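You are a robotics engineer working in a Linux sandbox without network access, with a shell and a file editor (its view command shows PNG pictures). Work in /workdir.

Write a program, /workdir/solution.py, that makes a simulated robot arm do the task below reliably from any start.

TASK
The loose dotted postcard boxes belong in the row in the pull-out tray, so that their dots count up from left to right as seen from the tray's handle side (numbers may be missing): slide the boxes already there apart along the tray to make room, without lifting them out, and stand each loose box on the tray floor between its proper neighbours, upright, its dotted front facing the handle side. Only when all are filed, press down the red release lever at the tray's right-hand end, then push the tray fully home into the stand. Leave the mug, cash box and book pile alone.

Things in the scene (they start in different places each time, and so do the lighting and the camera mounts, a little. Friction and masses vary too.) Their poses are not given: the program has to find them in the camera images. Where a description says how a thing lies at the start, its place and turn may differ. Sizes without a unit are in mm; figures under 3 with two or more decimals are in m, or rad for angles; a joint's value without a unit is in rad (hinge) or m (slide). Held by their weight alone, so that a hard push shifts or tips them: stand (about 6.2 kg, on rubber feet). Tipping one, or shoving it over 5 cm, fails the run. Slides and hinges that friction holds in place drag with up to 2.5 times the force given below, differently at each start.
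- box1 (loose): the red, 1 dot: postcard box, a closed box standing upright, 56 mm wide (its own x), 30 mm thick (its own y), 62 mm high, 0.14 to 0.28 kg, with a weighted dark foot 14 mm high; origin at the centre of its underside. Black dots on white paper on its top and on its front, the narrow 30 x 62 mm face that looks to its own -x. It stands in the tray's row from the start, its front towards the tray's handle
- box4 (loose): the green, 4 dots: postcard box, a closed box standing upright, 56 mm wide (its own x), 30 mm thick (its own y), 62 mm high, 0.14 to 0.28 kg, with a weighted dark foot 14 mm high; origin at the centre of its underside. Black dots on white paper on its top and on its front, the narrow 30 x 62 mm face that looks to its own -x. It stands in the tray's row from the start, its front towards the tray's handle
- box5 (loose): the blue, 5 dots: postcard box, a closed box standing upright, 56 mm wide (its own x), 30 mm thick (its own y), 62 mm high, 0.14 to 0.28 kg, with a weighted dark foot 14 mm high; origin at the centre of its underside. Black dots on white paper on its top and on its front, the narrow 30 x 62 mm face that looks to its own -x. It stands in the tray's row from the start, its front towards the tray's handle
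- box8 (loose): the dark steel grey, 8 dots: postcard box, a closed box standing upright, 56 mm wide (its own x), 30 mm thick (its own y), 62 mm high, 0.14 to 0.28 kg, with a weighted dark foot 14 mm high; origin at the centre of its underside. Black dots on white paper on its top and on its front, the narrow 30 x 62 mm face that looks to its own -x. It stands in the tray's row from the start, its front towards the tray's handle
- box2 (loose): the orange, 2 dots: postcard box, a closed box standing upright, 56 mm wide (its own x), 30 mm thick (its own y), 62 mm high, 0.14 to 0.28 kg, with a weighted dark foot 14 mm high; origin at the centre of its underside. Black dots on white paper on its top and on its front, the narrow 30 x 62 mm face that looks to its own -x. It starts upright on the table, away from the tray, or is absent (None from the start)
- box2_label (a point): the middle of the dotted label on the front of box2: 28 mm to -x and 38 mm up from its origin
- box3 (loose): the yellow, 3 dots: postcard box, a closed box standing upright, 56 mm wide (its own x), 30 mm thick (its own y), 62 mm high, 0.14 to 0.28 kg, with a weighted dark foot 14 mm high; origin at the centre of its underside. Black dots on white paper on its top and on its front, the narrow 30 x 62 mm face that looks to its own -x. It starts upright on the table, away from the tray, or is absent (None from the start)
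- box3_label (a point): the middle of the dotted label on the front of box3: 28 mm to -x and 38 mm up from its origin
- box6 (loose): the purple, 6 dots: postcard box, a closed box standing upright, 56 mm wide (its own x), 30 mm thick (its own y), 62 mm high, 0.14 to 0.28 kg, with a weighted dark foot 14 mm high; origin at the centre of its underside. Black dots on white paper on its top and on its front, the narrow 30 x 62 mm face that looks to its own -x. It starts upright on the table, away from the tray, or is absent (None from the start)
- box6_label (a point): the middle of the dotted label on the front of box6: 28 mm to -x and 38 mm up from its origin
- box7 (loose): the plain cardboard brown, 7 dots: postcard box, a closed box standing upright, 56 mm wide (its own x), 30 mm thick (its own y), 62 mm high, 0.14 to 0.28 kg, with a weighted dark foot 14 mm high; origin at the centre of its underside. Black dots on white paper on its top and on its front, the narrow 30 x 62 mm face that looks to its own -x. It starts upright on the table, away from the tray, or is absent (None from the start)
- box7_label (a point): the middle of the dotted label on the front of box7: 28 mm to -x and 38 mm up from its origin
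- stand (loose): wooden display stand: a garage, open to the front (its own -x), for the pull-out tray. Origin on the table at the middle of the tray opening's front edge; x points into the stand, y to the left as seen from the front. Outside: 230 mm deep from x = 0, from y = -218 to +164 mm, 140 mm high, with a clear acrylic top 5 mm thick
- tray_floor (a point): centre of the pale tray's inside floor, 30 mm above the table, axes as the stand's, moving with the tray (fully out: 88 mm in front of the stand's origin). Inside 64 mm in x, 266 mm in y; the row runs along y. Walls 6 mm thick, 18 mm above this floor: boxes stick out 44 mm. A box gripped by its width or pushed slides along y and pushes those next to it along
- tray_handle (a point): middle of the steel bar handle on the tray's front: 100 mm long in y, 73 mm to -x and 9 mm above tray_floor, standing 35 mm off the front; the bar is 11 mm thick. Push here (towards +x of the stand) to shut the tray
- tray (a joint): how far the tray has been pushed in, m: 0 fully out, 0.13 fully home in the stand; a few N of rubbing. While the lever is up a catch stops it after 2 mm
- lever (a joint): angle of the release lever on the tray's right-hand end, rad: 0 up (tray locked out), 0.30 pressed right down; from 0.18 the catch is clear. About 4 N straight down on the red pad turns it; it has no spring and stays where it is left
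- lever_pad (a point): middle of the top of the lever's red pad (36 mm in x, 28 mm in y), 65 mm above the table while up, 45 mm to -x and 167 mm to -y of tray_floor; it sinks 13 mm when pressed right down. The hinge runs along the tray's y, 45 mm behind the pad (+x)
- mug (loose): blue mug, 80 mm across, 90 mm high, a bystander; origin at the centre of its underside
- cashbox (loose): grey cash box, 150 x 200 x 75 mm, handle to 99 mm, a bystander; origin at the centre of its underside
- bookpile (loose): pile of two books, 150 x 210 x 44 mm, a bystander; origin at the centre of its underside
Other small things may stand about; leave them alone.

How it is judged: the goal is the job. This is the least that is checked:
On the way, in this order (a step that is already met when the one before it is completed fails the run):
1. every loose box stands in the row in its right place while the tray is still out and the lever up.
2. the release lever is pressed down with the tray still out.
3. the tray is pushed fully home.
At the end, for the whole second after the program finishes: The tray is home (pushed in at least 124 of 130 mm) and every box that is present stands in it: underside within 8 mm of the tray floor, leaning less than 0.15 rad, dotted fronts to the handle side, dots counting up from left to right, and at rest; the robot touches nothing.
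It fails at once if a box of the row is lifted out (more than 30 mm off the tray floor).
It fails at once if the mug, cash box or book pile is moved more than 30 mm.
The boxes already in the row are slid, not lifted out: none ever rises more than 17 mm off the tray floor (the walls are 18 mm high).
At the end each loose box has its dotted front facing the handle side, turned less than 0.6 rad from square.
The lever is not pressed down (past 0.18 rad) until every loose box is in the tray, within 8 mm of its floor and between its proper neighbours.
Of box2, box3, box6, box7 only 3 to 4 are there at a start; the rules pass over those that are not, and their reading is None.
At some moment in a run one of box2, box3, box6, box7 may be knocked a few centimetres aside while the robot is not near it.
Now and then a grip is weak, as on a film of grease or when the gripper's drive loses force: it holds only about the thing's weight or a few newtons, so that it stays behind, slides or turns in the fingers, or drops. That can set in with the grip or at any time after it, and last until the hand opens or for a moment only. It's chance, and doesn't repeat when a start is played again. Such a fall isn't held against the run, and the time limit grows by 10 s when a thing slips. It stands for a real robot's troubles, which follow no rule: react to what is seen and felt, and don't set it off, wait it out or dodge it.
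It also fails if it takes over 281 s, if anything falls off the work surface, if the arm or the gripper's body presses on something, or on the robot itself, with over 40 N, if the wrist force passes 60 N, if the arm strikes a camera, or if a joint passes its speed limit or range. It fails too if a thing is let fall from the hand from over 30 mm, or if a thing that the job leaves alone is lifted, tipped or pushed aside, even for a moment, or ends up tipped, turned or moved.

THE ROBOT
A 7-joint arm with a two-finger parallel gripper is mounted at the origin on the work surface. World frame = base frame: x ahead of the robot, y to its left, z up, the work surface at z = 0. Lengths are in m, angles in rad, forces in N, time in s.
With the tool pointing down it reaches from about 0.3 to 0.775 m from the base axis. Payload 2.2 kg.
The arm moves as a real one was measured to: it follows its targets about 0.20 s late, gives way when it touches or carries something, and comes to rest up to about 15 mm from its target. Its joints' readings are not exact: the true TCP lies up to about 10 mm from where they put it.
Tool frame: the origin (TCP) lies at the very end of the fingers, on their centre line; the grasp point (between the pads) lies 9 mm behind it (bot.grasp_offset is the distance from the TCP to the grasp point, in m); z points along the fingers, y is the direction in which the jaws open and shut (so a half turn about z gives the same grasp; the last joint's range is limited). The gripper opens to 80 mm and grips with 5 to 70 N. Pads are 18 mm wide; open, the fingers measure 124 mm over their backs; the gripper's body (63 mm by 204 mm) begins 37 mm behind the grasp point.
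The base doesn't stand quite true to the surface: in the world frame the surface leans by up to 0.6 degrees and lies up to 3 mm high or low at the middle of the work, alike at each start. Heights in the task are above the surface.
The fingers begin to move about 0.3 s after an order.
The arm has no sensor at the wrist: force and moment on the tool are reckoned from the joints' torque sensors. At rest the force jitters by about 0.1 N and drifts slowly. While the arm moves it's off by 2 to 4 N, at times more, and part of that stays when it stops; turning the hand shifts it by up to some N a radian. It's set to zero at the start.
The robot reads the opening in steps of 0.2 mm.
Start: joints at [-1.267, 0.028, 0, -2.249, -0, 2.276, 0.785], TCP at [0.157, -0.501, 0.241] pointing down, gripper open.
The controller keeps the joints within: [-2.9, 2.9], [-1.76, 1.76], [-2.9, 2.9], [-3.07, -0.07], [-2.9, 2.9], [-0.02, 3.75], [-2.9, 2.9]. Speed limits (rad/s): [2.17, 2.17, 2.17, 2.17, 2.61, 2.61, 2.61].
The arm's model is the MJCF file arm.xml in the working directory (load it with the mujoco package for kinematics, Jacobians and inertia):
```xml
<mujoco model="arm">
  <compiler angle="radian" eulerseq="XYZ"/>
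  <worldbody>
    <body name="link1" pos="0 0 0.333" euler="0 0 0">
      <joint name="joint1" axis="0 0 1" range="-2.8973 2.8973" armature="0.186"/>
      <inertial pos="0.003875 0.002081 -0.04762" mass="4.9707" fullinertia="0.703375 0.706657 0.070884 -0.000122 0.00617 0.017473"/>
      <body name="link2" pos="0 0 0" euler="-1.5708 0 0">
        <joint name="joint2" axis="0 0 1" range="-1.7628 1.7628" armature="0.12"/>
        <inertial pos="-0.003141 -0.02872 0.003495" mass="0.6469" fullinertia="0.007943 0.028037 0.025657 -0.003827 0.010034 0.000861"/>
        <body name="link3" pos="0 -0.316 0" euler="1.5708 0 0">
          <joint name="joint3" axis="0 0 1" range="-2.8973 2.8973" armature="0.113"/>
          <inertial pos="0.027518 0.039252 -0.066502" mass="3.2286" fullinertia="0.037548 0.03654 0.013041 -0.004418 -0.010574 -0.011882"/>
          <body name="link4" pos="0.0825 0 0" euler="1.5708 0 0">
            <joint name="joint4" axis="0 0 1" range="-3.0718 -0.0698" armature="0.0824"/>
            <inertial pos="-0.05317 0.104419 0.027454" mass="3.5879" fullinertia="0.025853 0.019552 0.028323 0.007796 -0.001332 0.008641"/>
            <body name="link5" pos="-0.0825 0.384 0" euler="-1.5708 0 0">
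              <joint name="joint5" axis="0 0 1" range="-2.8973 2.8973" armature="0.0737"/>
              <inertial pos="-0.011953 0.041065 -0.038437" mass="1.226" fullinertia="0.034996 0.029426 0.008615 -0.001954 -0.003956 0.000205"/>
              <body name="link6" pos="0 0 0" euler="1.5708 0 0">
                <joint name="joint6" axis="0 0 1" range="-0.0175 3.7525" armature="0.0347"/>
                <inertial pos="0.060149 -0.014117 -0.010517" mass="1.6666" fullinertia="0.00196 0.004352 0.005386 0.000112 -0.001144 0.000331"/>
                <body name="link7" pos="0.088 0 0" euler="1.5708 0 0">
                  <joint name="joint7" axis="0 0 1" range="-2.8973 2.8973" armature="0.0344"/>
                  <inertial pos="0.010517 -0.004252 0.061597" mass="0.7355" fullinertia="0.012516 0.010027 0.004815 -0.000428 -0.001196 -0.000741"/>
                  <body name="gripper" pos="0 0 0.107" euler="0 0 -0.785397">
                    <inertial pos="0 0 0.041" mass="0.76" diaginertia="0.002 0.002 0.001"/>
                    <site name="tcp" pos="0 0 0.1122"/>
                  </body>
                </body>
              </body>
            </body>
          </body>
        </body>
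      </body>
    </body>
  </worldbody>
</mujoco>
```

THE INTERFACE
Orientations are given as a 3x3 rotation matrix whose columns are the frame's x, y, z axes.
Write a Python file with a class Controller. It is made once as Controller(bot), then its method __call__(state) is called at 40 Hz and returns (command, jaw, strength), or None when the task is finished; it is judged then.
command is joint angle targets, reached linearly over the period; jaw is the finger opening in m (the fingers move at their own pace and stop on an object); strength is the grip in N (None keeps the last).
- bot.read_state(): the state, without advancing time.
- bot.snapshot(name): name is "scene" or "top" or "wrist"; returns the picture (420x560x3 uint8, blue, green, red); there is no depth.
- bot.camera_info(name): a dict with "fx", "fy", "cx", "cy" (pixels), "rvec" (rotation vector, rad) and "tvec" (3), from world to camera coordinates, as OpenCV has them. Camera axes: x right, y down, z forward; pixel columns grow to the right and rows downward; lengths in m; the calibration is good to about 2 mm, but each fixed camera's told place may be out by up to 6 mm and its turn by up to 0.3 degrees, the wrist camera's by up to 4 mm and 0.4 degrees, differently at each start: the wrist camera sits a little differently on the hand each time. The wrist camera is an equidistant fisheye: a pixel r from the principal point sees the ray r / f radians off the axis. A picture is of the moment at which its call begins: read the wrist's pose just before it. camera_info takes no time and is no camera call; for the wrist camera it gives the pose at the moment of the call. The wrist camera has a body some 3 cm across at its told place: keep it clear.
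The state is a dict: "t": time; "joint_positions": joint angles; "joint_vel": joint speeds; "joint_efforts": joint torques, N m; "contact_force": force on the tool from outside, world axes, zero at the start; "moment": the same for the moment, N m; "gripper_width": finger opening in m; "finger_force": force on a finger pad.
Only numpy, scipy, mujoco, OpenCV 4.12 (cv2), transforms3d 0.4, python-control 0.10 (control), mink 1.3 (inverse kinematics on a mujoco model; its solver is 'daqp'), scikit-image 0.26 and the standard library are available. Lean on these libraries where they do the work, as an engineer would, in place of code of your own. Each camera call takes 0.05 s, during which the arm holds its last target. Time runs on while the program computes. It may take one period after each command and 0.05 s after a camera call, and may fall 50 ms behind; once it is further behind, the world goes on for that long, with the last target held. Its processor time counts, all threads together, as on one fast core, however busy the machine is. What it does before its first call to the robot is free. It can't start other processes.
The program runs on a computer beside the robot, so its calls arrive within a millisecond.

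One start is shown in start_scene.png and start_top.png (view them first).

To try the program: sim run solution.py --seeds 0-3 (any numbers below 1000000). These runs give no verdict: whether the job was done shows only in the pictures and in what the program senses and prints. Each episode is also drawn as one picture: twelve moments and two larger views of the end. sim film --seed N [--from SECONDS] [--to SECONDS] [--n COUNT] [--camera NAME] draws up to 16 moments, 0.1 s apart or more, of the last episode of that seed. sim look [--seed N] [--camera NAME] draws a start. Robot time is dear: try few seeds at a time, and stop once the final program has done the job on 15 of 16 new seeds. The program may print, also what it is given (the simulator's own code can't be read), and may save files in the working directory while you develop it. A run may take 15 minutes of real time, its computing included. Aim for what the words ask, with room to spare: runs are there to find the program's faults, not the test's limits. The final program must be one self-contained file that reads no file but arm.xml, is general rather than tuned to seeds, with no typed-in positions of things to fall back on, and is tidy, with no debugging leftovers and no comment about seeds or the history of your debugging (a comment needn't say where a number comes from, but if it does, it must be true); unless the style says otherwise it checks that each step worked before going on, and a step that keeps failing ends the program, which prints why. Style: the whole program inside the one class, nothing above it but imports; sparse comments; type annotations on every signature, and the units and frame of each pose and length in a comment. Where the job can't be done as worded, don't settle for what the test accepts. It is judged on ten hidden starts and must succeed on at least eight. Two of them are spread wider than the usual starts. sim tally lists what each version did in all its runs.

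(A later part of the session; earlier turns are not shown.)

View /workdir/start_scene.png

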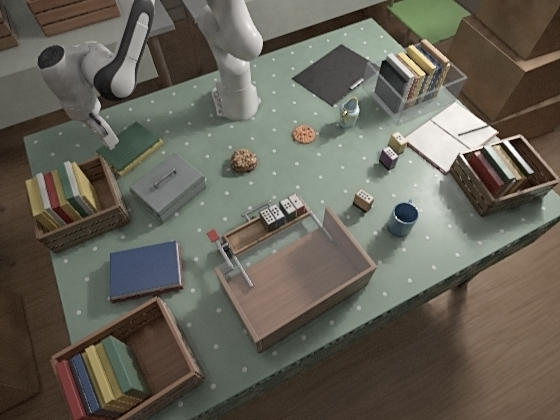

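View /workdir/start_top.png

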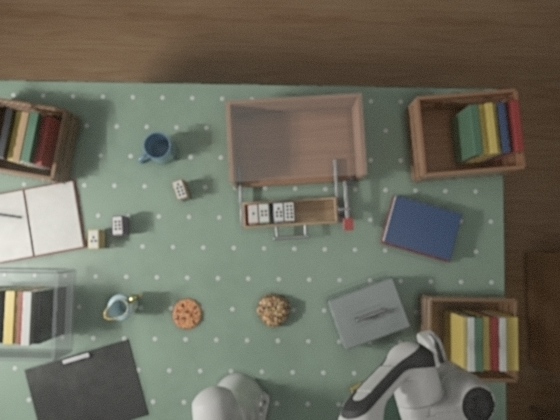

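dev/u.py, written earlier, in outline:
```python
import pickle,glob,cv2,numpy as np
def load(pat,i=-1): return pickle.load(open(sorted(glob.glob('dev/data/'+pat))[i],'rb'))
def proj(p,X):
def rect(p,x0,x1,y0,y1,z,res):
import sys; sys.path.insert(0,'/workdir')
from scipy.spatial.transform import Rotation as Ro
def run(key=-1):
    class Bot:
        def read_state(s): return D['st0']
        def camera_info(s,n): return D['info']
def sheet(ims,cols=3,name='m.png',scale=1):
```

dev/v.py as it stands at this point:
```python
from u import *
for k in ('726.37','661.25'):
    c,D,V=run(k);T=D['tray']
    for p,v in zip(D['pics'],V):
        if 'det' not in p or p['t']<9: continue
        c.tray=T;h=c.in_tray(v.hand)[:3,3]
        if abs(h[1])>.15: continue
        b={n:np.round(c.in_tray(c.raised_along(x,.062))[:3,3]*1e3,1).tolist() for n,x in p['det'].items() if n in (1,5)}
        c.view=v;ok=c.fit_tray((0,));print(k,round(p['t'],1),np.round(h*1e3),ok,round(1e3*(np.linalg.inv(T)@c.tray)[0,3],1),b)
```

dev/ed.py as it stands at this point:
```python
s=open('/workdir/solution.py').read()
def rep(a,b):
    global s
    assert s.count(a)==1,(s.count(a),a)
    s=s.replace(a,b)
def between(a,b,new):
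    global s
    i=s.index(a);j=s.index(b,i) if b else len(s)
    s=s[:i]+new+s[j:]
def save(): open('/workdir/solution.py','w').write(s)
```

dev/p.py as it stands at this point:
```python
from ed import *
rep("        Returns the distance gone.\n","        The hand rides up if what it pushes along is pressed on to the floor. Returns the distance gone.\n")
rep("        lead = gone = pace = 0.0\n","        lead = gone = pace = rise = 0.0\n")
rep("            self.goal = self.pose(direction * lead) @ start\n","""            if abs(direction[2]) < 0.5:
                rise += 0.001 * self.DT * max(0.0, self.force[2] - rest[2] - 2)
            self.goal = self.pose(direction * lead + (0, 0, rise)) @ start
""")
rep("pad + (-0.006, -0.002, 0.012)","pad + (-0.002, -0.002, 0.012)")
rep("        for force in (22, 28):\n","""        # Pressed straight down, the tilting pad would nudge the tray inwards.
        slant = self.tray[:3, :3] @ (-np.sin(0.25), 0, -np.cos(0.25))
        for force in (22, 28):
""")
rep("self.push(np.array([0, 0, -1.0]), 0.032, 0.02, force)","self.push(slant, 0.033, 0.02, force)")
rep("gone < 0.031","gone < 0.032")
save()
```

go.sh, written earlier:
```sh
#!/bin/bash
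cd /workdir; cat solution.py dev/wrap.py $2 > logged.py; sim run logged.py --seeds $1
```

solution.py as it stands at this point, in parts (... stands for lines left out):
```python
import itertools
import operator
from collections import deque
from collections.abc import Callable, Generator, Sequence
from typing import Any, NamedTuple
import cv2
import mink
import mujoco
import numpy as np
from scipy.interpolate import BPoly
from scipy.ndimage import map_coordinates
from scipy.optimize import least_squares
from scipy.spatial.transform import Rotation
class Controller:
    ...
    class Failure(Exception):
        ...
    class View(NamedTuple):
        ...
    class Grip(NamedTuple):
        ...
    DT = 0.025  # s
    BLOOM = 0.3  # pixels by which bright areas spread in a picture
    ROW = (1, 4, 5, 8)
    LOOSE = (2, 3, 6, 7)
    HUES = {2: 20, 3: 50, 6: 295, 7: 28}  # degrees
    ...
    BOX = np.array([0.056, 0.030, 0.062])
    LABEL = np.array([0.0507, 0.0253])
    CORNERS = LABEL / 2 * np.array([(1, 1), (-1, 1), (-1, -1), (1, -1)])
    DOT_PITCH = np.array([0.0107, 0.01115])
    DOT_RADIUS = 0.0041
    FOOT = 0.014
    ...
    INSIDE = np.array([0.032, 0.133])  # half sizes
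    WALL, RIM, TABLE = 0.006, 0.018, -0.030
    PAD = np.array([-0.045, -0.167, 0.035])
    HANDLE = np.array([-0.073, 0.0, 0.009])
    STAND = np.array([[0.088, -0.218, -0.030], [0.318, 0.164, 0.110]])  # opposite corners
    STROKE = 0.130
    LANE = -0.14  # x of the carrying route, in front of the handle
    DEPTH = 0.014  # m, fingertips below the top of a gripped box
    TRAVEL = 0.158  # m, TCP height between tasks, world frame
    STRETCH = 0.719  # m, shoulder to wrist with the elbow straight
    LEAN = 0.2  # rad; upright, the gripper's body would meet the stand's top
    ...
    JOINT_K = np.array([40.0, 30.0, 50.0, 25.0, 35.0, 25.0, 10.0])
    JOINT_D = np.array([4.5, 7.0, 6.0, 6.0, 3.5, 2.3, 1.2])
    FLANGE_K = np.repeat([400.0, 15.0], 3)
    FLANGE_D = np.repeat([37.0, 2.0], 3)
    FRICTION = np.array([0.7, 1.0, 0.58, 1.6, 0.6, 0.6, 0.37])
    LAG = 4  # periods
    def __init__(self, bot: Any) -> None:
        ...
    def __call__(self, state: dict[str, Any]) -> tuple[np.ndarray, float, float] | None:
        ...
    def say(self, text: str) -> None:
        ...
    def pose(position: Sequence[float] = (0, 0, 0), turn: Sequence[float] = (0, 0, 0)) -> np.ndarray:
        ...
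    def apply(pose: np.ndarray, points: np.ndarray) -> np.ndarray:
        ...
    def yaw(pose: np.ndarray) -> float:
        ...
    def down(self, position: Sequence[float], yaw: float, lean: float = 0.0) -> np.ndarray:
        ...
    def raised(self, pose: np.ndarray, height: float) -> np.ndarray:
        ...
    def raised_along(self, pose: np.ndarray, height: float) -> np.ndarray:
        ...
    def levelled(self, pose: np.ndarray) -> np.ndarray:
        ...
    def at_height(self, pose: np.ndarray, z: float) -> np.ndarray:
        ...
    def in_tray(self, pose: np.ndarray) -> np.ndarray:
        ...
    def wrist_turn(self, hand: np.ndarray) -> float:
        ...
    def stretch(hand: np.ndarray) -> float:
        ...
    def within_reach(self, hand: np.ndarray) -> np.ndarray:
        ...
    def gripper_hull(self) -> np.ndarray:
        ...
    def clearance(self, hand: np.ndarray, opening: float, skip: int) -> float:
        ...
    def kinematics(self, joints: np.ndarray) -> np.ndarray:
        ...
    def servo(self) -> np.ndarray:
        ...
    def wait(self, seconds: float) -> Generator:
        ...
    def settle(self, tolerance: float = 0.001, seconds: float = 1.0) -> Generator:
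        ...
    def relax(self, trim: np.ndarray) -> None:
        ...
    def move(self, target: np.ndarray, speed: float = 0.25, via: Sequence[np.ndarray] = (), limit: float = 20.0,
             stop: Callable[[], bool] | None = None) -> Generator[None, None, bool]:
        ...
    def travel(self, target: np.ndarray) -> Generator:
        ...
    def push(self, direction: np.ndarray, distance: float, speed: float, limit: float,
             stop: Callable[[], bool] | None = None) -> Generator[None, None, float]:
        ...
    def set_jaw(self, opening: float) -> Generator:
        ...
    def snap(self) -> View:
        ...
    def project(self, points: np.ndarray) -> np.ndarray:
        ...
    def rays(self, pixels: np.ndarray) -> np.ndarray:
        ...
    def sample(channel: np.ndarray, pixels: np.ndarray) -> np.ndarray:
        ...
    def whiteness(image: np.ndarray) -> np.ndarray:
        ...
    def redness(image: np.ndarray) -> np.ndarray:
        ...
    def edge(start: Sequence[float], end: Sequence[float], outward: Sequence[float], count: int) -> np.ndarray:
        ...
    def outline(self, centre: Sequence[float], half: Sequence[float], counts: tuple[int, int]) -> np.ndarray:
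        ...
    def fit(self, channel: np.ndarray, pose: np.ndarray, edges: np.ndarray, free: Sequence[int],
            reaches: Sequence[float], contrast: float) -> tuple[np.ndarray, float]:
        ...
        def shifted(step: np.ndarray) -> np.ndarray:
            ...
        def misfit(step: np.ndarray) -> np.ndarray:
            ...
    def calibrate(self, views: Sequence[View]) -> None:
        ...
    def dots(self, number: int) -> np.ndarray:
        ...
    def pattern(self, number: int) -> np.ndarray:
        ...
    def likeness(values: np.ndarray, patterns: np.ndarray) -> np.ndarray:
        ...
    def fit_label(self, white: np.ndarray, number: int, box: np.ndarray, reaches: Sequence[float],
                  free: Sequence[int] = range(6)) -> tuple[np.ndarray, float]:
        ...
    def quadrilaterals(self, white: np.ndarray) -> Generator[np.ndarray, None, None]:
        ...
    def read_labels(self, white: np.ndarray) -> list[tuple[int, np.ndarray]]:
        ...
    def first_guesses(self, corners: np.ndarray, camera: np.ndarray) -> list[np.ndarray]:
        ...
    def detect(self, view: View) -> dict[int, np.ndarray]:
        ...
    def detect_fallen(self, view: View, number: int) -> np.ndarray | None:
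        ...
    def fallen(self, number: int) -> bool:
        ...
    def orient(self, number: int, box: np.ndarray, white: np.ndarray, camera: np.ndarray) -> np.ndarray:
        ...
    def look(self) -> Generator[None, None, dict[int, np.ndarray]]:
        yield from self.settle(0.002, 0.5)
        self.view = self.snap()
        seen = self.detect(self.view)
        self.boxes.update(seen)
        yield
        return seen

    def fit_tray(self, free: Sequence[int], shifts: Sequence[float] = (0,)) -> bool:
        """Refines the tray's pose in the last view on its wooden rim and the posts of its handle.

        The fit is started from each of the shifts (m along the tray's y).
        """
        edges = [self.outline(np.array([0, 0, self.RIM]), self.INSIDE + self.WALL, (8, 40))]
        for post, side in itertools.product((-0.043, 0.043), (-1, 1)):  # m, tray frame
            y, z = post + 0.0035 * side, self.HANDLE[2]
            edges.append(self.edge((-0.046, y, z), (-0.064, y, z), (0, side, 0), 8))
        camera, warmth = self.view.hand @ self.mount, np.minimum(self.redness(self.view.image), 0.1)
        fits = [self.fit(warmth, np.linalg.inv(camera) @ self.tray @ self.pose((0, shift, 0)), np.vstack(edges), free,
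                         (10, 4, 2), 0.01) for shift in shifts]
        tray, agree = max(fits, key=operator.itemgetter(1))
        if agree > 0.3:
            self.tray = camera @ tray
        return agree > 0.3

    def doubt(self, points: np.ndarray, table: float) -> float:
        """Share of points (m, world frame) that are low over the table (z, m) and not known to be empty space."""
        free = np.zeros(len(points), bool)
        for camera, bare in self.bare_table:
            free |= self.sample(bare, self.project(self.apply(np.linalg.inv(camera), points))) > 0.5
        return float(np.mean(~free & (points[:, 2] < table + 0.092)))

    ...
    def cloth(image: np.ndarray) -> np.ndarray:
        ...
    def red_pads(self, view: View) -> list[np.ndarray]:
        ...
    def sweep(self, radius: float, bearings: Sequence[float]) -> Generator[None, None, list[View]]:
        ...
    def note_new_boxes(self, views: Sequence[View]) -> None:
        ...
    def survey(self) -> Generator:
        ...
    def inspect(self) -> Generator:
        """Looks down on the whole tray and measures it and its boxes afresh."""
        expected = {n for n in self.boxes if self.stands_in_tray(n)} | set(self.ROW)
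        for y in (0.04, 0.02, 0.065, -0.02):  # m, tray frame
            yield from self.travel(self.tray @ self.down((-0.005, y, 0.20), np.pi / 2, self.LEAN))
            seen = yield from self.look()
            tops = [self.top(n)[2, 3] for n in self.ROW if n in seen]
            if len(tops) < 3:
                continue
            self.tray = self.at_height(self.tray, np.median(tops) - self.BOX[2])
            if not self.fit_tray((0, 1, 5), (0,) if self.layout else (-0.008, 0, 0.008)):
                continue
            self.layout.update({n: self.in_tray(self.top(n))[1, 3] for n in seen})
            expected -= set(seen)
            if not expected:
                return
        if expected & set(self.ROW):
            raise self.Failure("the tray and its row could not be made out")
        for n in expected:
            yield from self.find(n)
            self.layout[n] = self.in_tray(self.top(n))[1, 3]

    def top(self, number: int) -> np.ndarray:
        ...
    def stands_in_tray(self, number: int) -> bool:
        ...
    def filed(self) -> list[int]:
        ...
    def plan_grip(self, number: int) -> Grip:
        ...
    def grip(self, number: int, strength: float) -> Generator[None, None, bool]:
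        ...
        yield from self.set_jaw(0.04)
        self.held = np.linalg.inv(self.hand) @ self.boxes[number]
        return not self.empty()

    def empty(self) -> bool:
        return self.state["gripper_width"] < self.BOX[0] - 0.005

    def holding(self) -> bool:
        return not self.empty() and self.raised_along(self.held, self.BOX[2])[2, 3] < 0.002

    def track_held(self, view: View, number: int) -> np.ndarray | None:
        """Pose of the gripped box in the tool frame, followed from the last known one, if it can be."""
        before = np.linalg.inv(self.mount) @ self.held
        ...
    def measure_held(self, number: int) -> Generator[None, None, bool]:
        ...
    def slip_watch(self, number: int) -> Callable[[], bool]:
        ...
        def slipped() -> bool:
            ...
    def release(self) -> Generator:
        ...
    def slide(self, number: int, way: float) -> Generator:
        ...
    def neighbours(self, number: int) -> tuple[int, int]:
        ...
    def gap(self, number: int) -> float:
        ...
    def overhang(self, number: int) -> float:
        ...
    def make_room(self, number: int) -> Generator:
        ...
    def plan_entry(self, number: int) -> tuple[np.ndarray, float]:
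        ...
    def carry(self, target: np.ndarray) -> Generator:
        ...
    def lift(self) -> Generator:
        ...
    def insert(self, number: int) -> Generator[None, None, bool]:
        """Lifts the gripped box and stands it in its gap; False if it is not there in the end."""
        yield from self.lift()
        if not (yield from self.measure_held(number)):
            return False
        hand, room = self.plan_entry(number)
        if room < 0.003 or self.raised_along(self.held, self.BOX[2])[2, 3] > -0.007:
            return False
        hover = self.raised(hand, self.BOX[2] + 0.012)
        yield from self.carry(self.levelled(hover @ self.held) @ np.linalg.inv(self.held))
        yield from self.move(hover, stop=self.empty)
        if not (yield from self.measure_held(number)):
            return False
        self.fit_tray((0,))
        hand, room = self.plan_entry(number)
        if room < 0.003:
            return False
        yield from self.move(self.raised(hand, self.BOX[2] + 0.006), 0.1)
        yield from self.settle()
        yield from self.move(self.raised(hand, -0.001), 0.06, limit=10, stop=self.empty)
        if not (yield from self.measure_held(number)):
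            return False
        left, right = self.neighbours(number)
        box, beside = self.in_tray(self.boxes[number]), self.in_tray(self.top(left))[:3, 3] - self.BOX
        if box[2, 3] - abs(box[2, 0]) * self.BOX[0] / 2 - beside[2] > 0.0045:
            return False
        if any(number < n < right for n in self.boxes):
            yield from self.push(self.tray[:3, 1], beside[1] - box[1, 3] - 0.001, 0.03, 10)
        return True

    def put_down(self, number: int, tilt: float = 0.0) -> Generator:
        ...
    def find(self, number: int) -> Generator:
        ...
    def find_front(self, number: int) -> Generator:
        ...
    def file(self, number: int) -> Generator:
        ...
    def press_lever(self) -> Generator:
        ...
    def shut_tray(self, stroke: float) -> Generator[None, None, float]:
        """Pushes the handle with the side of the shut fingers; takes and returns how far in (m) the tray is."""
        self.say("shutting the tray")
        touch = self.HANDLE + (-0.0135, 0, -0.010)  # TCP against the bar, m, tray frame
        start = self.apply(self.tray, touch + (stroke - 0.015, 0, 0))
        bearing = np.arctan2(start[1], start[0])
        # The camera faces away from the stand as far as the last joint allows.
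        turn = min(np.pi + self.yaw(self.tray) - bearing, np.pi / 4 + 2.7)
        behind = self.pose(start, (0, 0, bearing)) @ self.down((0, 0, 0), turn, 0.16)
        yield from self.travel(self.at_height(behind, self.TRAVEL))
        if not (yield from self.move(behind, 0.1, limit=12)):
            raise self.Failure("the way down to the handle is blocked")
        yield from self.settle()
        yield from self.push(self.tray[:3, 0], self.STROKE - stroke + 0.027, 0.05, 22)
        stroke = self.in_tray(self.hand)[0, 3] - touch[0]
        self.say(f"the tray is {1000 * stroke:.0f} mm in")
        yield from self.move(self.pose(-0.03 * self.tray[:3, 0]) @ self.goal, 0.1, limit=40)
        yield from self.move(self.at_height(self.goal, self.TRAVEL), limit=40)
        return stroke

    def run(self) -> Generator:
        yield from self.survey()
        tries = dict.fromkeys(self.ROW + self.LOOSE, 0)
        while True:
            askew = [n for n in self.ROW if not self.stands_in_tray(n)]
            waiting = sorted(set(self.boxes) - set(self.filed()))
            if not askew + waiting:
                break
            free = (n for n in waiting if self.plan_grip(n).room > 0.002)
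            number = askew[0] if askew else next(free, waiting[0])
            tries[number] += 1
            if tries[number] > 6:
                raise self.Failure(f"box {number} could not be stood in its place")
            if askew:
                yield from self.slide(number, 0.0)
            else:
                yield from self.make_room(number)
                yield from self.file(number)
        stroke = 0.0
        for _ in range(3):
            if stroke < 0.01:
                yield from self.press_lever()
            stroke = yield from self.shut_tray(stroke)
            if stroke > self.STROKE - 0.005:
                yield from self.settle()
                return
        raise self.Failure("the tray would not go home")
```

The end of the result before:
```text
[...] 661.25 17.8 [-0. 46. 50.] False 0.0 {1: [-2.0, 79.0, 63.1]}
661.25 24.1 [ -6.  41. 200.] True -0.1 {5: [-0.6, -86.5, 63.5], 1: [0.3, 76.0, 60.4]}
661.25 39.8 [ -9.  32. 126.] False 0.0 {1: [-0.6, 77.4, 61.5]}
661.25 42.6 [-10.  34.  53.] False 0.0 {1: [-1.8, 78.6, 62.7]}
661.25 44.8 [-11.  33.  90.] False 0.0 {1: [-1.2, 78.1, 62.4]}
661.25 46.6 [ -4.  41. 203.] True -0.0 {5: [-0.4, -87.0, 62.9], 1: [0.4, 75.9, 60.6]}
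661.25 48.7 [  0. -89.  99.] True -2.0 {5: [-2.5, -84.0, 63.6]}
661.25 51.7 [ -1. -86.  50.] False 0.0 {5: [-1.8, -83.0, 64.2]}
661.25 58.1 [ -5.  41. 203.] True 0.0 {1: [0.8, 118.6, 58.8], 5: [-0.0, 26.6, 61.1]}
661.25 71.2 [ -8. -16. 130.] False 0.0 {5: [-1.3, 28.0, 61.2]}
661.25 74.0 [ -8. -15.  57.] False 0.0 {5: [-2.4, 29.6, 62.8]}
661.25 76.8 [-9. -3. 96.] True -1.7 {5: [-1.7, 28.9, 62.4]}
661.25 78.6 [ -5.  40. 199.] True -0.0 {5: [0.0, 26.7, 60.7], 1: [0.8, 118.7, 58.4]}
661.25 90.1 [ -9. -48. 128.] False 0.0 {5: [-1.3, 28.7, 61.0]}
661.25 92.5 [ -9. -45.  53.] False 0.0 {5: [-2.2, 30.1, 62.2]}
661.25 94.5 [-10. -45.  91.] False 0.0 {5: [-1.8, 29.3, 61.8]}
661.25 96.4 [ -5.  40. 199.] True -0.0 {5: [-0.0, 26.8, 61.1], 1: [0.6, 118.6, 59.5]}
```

```bash
cd /workdir; cat > dev/v.py <<'E'
from u import *
out=[]
for key,ts,dx in (('726.37',(41.2,95.5,70.1),-.007),('661.25',(78.6,39.8,90.1),0)):
    c,D,V=run(key);c.tray=c.tray@c.pose((dx,0,0))
    for t in ts:
        i=np.argmin([abs(p['t']-t) for p in D['pics']]);v=V[i]
        X=np.stack(np.broadcast_arrays(np.arange(.07,-.09,-.0005)[:,None],np.arange(.18,-.2,-.0005)[None],.018),-1)
        uv=c.project(c.apply(np.linalg.inv(v.hand@c.mount)@c.tray,X)).astype('f4')
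        im=cv2.remap(v.image,uv[...,0],uv[...,1],cv2.INTER_CUBIC)
        r=cv2.cvtColor(np.clip(np.minimum(c.redness(im),.1)*1000+120,0,255).astype('u1'),8)
        for y in (64,216): r[y,::6]=(0,0,255);im[y,::6]=(0,0,255)
        out+=[im,r]
sheet(out,2)
E
python dev/v.py
```

View /workdir/m.png

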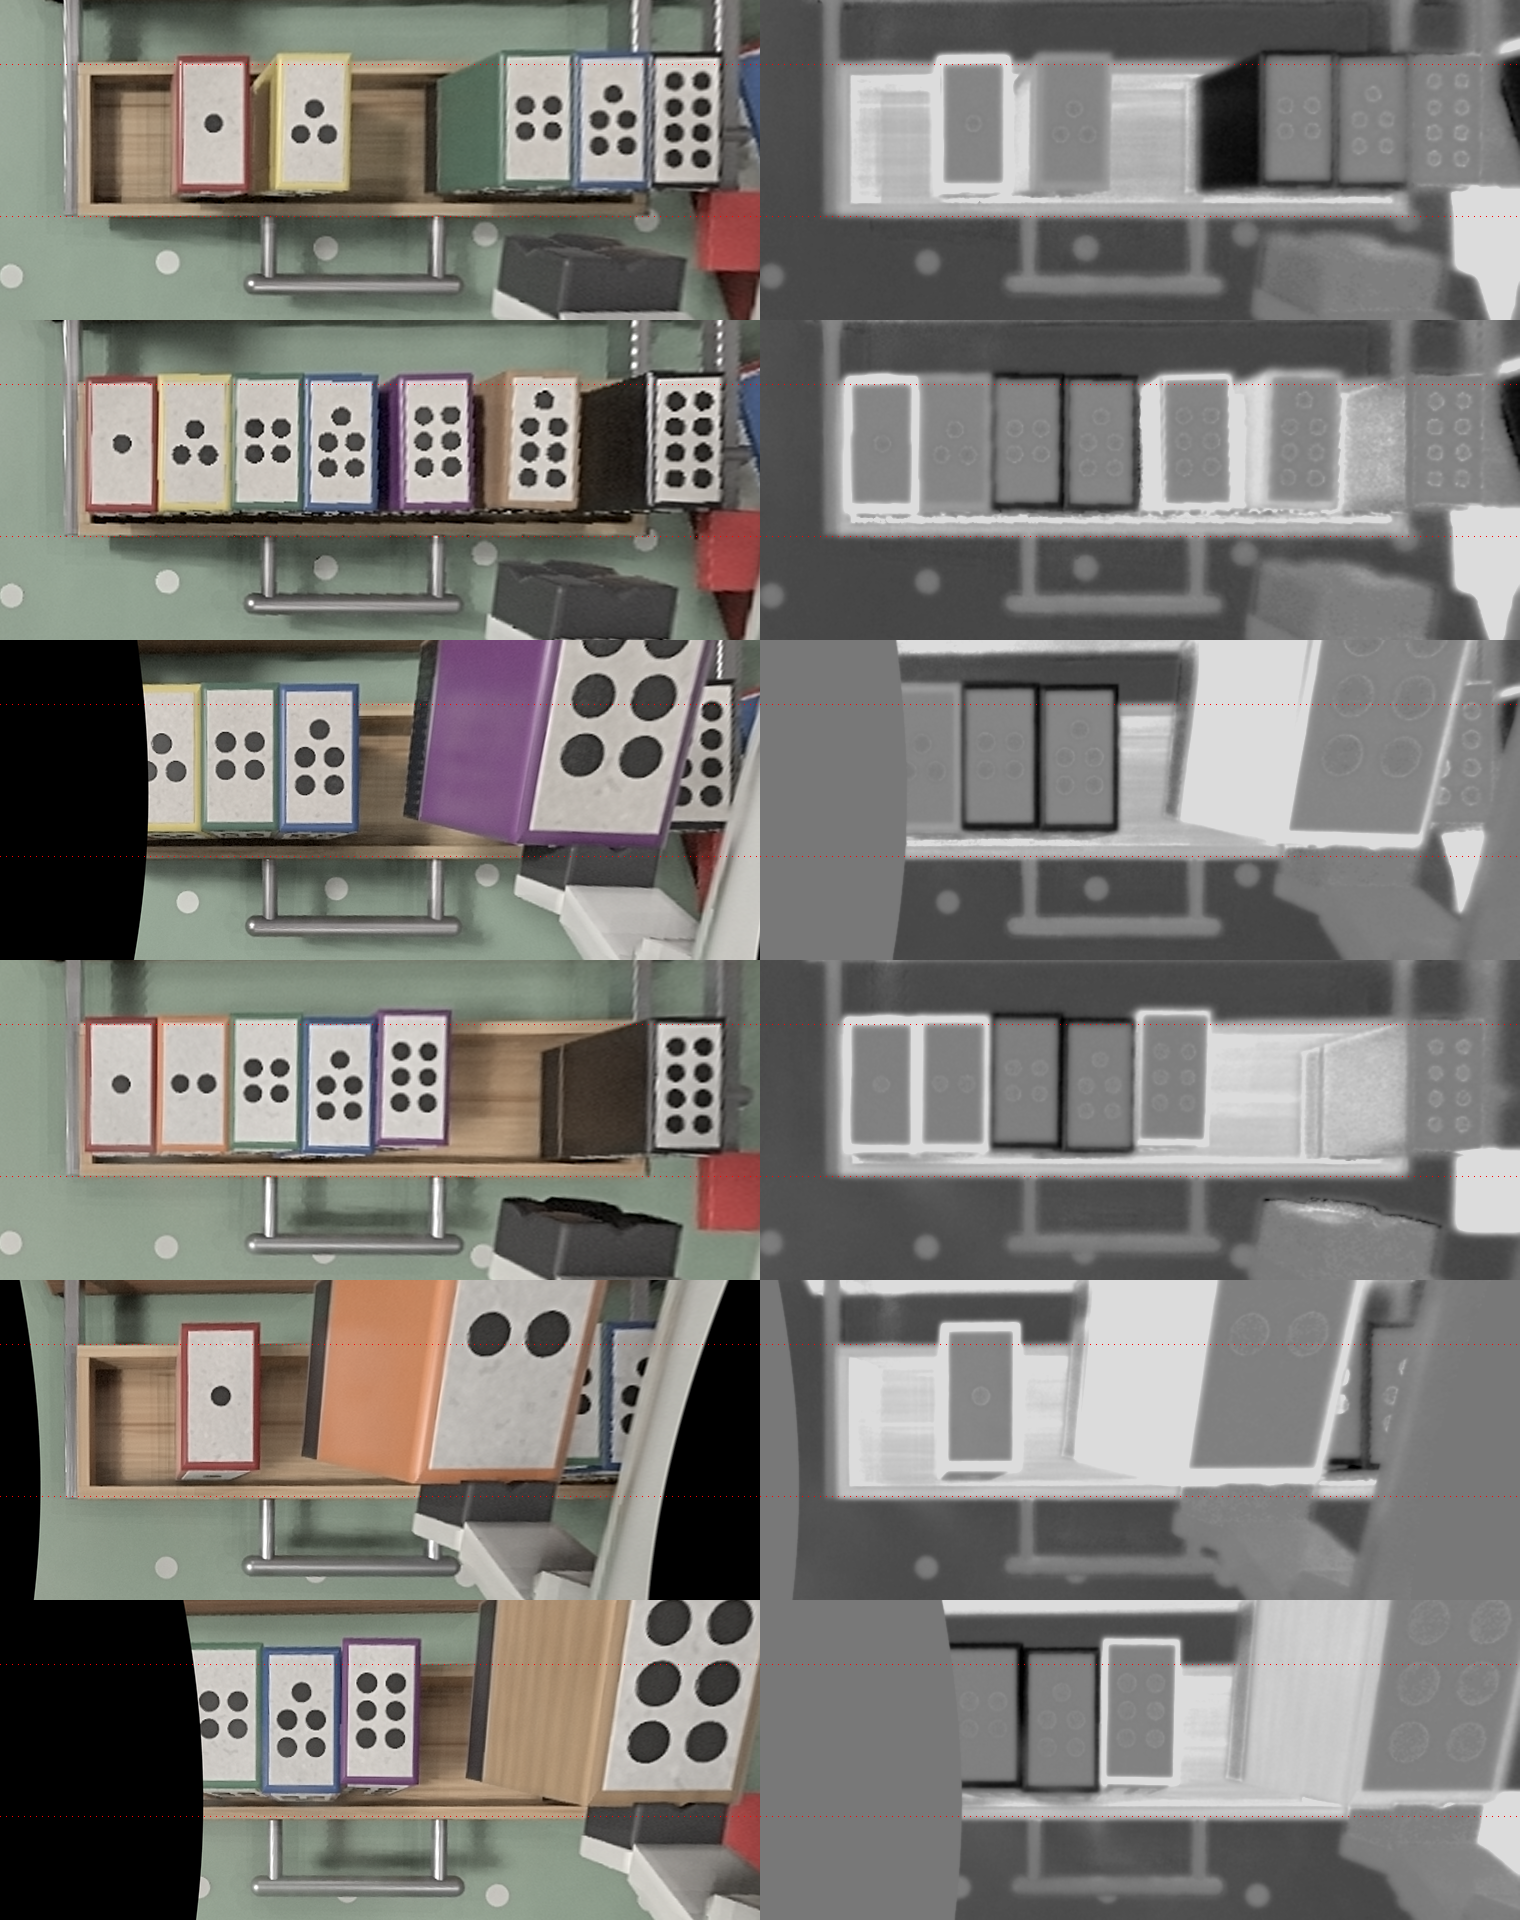

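```bash
cd /workdir; cat > dev/p.py <<'E'
from ed import *
between('''        """Refines the tray's pose in the last''',"        fits = [self.fit(warmth",'''        """Refines the tray's pose in the last view on where its front rim and handle border the cloth.

        The fit is started from each of the shifts (m along the tray's y).
        """
        front, (bar, _, z) = -self.INSIDE[0] - self.WALL, self.HANDLE
        edges = [self.edge((front, -0.13, self.RIM), (front, 0.13, self.RIM), (-1, 0, 0), 50)]  # m, tray frame
        for side in (-1, 1):
            x = bar + 0.0055 * side
            edges.append(self.edge((x, -0.035, z), (x, 0.035, z), (side, 0, 0), 12))
            for y in np.array([-0.043, 0.043]) + 0.0035 * side:
                edges.append(self.edge((-0.046, y, z), (-0.064, y, z), (0, side, 0), 8))
        camera, warmth = self.view.hand @ self.mount, np.minimum(self.redness(self.view.image), 0.04)
''')
rep("(10, 4, 2), 0.01)","(10, 4, 2), 0.008)")
rep("        if agree > 0.3:\n            self.tray = camera @ tray\n        return agree > 0.3","        self.agree=agree\n        if agree > 0.3:\n            self.tray = camera @ tray\n        return agree > 0.3")
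save()
E
python dev/p.py; cat > dev/v.py <<'E'
from u import *
for k in ('726.37','661.25','690.50','679.38','425.77','390.14','428.26','382.60','871.63'):
    c,D,V=run(k);T=D['tray'];O=[];H=[]
    for p,v in zip(D['pics'],V):
        if 'det' not in p or p['t']<8: continue
        c.tray=T;h=c.in_tray(v.hand)[:3,3];c.view=v
        if abs(h[1])>.15 or abs(h[0])>.03: continue
        if abs(h[2]-.2)<.008:
            for d in (-1,1):
                c.tray=T@c.pose((d*.005,d*.005,0),(0,0,d*.025));c.fit_tray((0,1,5),(-.008,0,.008) if not O else (0,));e=eul(np.linalg.inv(T)@c.tray);O.append((e[0],e[1],e[5]*1e3,c.agree*100,np.mean([c.in_tray(c.raised_along(b,.062))[0,3]*1e3 for n,b in p['det'].items() if n in c.ROW])))
            T2=c.tray
        elif abs(h[2]-.125)<.01 and p['w']<.058:
            c.tray=T2;c.fit_tray((0,));H.append((round(1e3*(np.linalg.inv(T2)@c.tray)[0,3],1).item(),round(c.agree,2)))
    O=np.array(O);print(k,'overview min',O.min(0).round(1),'max',O.max(0).round(1),'hover',H)
E
python dev/v.py
```

```text
726.37 overview min [ -7.6   0.1  -2.8  17.8 -11.8] max [ 5.   5.  25.  69.8  2. ] hover [(0.0, 0.04), (0.0, 0.1), (0.0, 0.09)]
661.25 overview min [-0.3 -0.5 -1.6 71.9  0.3] max [-0.2 -0.4 -0.1 74.6  0.6] hover [(-1.1, 0.41), (-1.4, 0.46), (-1.3, 0.39)]
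690.50 overview min [-0.3 -0.2 -1.2 69.5  0.3] max [-0.1 -0.   0.5 71.7  0.7] hover [(-1.0, 0.38), (-1.3, 0.38), (-1.9, 0.46), (-1.9, 0.44)]
679.38 overview min [-1.  -0.2 -2.4 67.8  0.5] max [-0.  -0.1 -0.5 72.9  0.8] hover [(0.0, 0.28), (-0.8, 0.34), (-1.6, 0.45)]
425.77 overview min [-0.2  0.1  0.3 61.7  0.2] max [-0.   0.3  1.4 66.2  1.1] hover [(-1.6, 0.38), (-1.6, 0.45), (-1.8, 0.58), (-1.6, 0.65)]
390.14 overview min [-0.2 -1.4  0.3 61.5  0.4] max [ 0.5 -0.9  1.6 65.2  1.8] hover [(-0.7, 0.31), (-1.1, 0.39), (-2.1, 0.53), (-2.3, 0.53)]
428.26 overview min [-2.1 -0.3 -1.6 70.5  0.3] max [ 0.  -0.  -0.3 75.3  1.5] hover [(-1.4, 0.39), (-1.8, 0.44), (-2.2, 0.5), (-2.2, 0.55)]
382.60 overview min [-0.8 -0.4 -3.9 62.6  1. ] max [-0.1 -0.   1.6 70.9  2.1] hover [(-0.0, 0.27), (-1.1, 0.34), (-1.6, 0.39), (-1.9, 0.44)]
871.63 overview min [ -1.5  -1.1 -10.7  62.3   0.3] max [-1.2 -0.8 -8.8 70.9  2.5] hover [(-0.5, 0.31), (-0.9, 0.35)]
```

```bash
cd /workdir; cat > dev/p.py <<'E'
from ed import *
rep("def fit_tray(self, free: Sequence[int], shifts: Sequence[float] = (0,)) -> bool:","def fit_tray(self, free: Sequence[int], shifts: Sequence[float], needed: float) -> bool:")
rep("        The fit is started from each of the shifts (m along the tray's y).","        Starts from each pair of shifts (m, tray x and y); the needed share of the edges must agree.")
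between("        fits = [self.fit(warmth","    def doubt(",'''        fits = [self.fit(warmth, np.linalg.inv(camera) @ self.tray @ self.pose((dx, dy, 0)), np.vstack(edges), free,
                         (10, 4, 2), 0.008) for dx, dy in itertools.product(shifts, repeat=2)]
        tray, agree = max(fits, key=operator.itemgetter(1))
        if agree > needed:
            self.tray = camera @ tray
        return agree > needed

''')
rep("self.fit_tray((0, 1, 5), (0,) if self.layout else (-0.008, 0, 0.008))","self.fit_tray((0, 1, 5), (-0.008, 0, 0.008), 0.4)")
rep("self.fit_tray((0,))","self.fit_tray((0,), (0,), 0.22)")
between("        touch = self.HANDLE","        bearing = np.arctan2(start[1]",'''        start = self.apply(self.tray, self.HANDLE + (stroke - 0.034, 0, -0.010))  # TCP, m, world frame
''')
between("        yield from self.push(self.tray[:3, 0], self.STROKE - stroke","        self.say(f\"the tray is",'''        yield from self.push(self.tray[:3, 0], 0.035, 0.025, 8, self.touching)
        stroke += yield from self.push(self.tray[:3, 0], self.STROKE - stroke + 0.012, 0.05, 22)
''')
rep("    def holding(self)",'''    def touching(self) -> bool:
        return self.state["finger_force"] > 0.3

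    def holding(self)''')
rep("stroke > self.STROKE - 0.005","stroke > self.STROKE - 0.004")
save()
E
python dev/p.py; grep -n "self.agree" solution.py; awk 'length>120{print FILENAME": "FNR}' solution.py; time ./go.sh 200,300-302
```

```text
seed 200: ran (106.25 s, 3.85 s of it while the program computed)
  peaks (forces smoothed over 0.04 s; joint_speed as a share of its limit): {'wrist_N': 29.42, 'joint_speed': 0.59}
  printed:
      13.2 s  loose boxes: [3, 6, 7]
      13.2 s  sliding box 4 by -105 mm
      24.2 s  filing box 3
      42.0 s  sliding box 5 by +113 mm
      54.0 s  filing box 6
      71.9 s  filing box 7
      89.4 s  pressing the lever
      93.9 s  the pad sank 12 mm
      93.9 s  shutting the tray
     102.7 s  the tray is 129 mm in
     104.5 s  done
    dev/data/r_1799222992.37.pkl mount [-1.   1.3 -2.6]
seed 300: ran (12.37 s, 1.14 s of it while the program computed)
  peaks (forces smoothed over 0.04 s; joint_speed as a share of its limit): {'wrist_N': 1.64, 'joint_speed': 0.37}
  printed:
      10.6 s  giving up: the lever was not found
    dev/data/r_1799222832.13.pkl mount [ 1.1 -1.1 -0.4]
seed 301: ran (123.88 s, 4.41 s of it while the program computed)
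  peaks (forces smoothed over 0.04 s; joint_speed as a share of its limit): {'wrist_N': 27.03, 'joint_speed': 0.58}
  printed:
       9.6 s  loose boxes: [2, 3, 6, 7]
       9.6 s  sliding box 4 by -121 mm
      21.7 s  filing box 2
      41.1 s  filing box 3
      58.6 s  sliding box 5 by +83 mm
      69.5 s  filing box 6
      89.1 s  filing box 7
     106.4 s  pressing the lever
     111.7 s  the pad sank 13 mm
     111.7 s  shutting the tray
     120.3 s  the tray is 133 mm in
     122.1 s  done
    dev/data/r_1799222972.14.pkl mount [ 1.6  1.2 -1.9]
seed 302: ran (152.56 s, 5.78 s of it while the program computed)
  peaks (forces smoothed over 0.04 s; joint_speed as a share of its limit): {'wrist_N': 28.82, 'joint_speed': 0.54}
  printed:
       9.0 s  loose boxes: [2, 3, 6, 7]
       9.0 s  sliding box 4 by -78 mm
      19.5 s  sliding box 1 by +64 mm
      28.9 s  filing box 2
      35.0 s  box 2 slipped or stuck
      37.1 s  filing box 2
      52.9 s  filing box 3
      57.0 s  the hand met something on its way to box 3
      58.4 s  filing box 3
      60.5 s  the hand met something on its way to box 3
      61.9 s  filing box 3
      78.6 s  sliding box 5 by +77 mm
      89.6 s  sliding box 8 by -7 mm
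     101.5 s  filing box 6
     119.1 s  filing box 7
     135.7 s  pressing the lever
     140.1 s  the pad sank 13 mm
     140.1 s  shutting the tray
     148.8 s  the tray is 131 mm in
     150.6 s  done
    dev/data/r_1799223034.98.pkl mount [ 3.7  0.6 -1.3]
seed 200 drawn, picture: /workdir/pics/film_38_200.png
seed 300 drawn, picture: /workdir/pics/film_38_300.png
seed 301 drawn, picture: /workdir/pics/film_38_301.png
seed 302 drawn, picture: /workdir/pics/film_38_302.png
4 run

real	3m45.728s
user	0m0.031s
sys	0m0.010s
```

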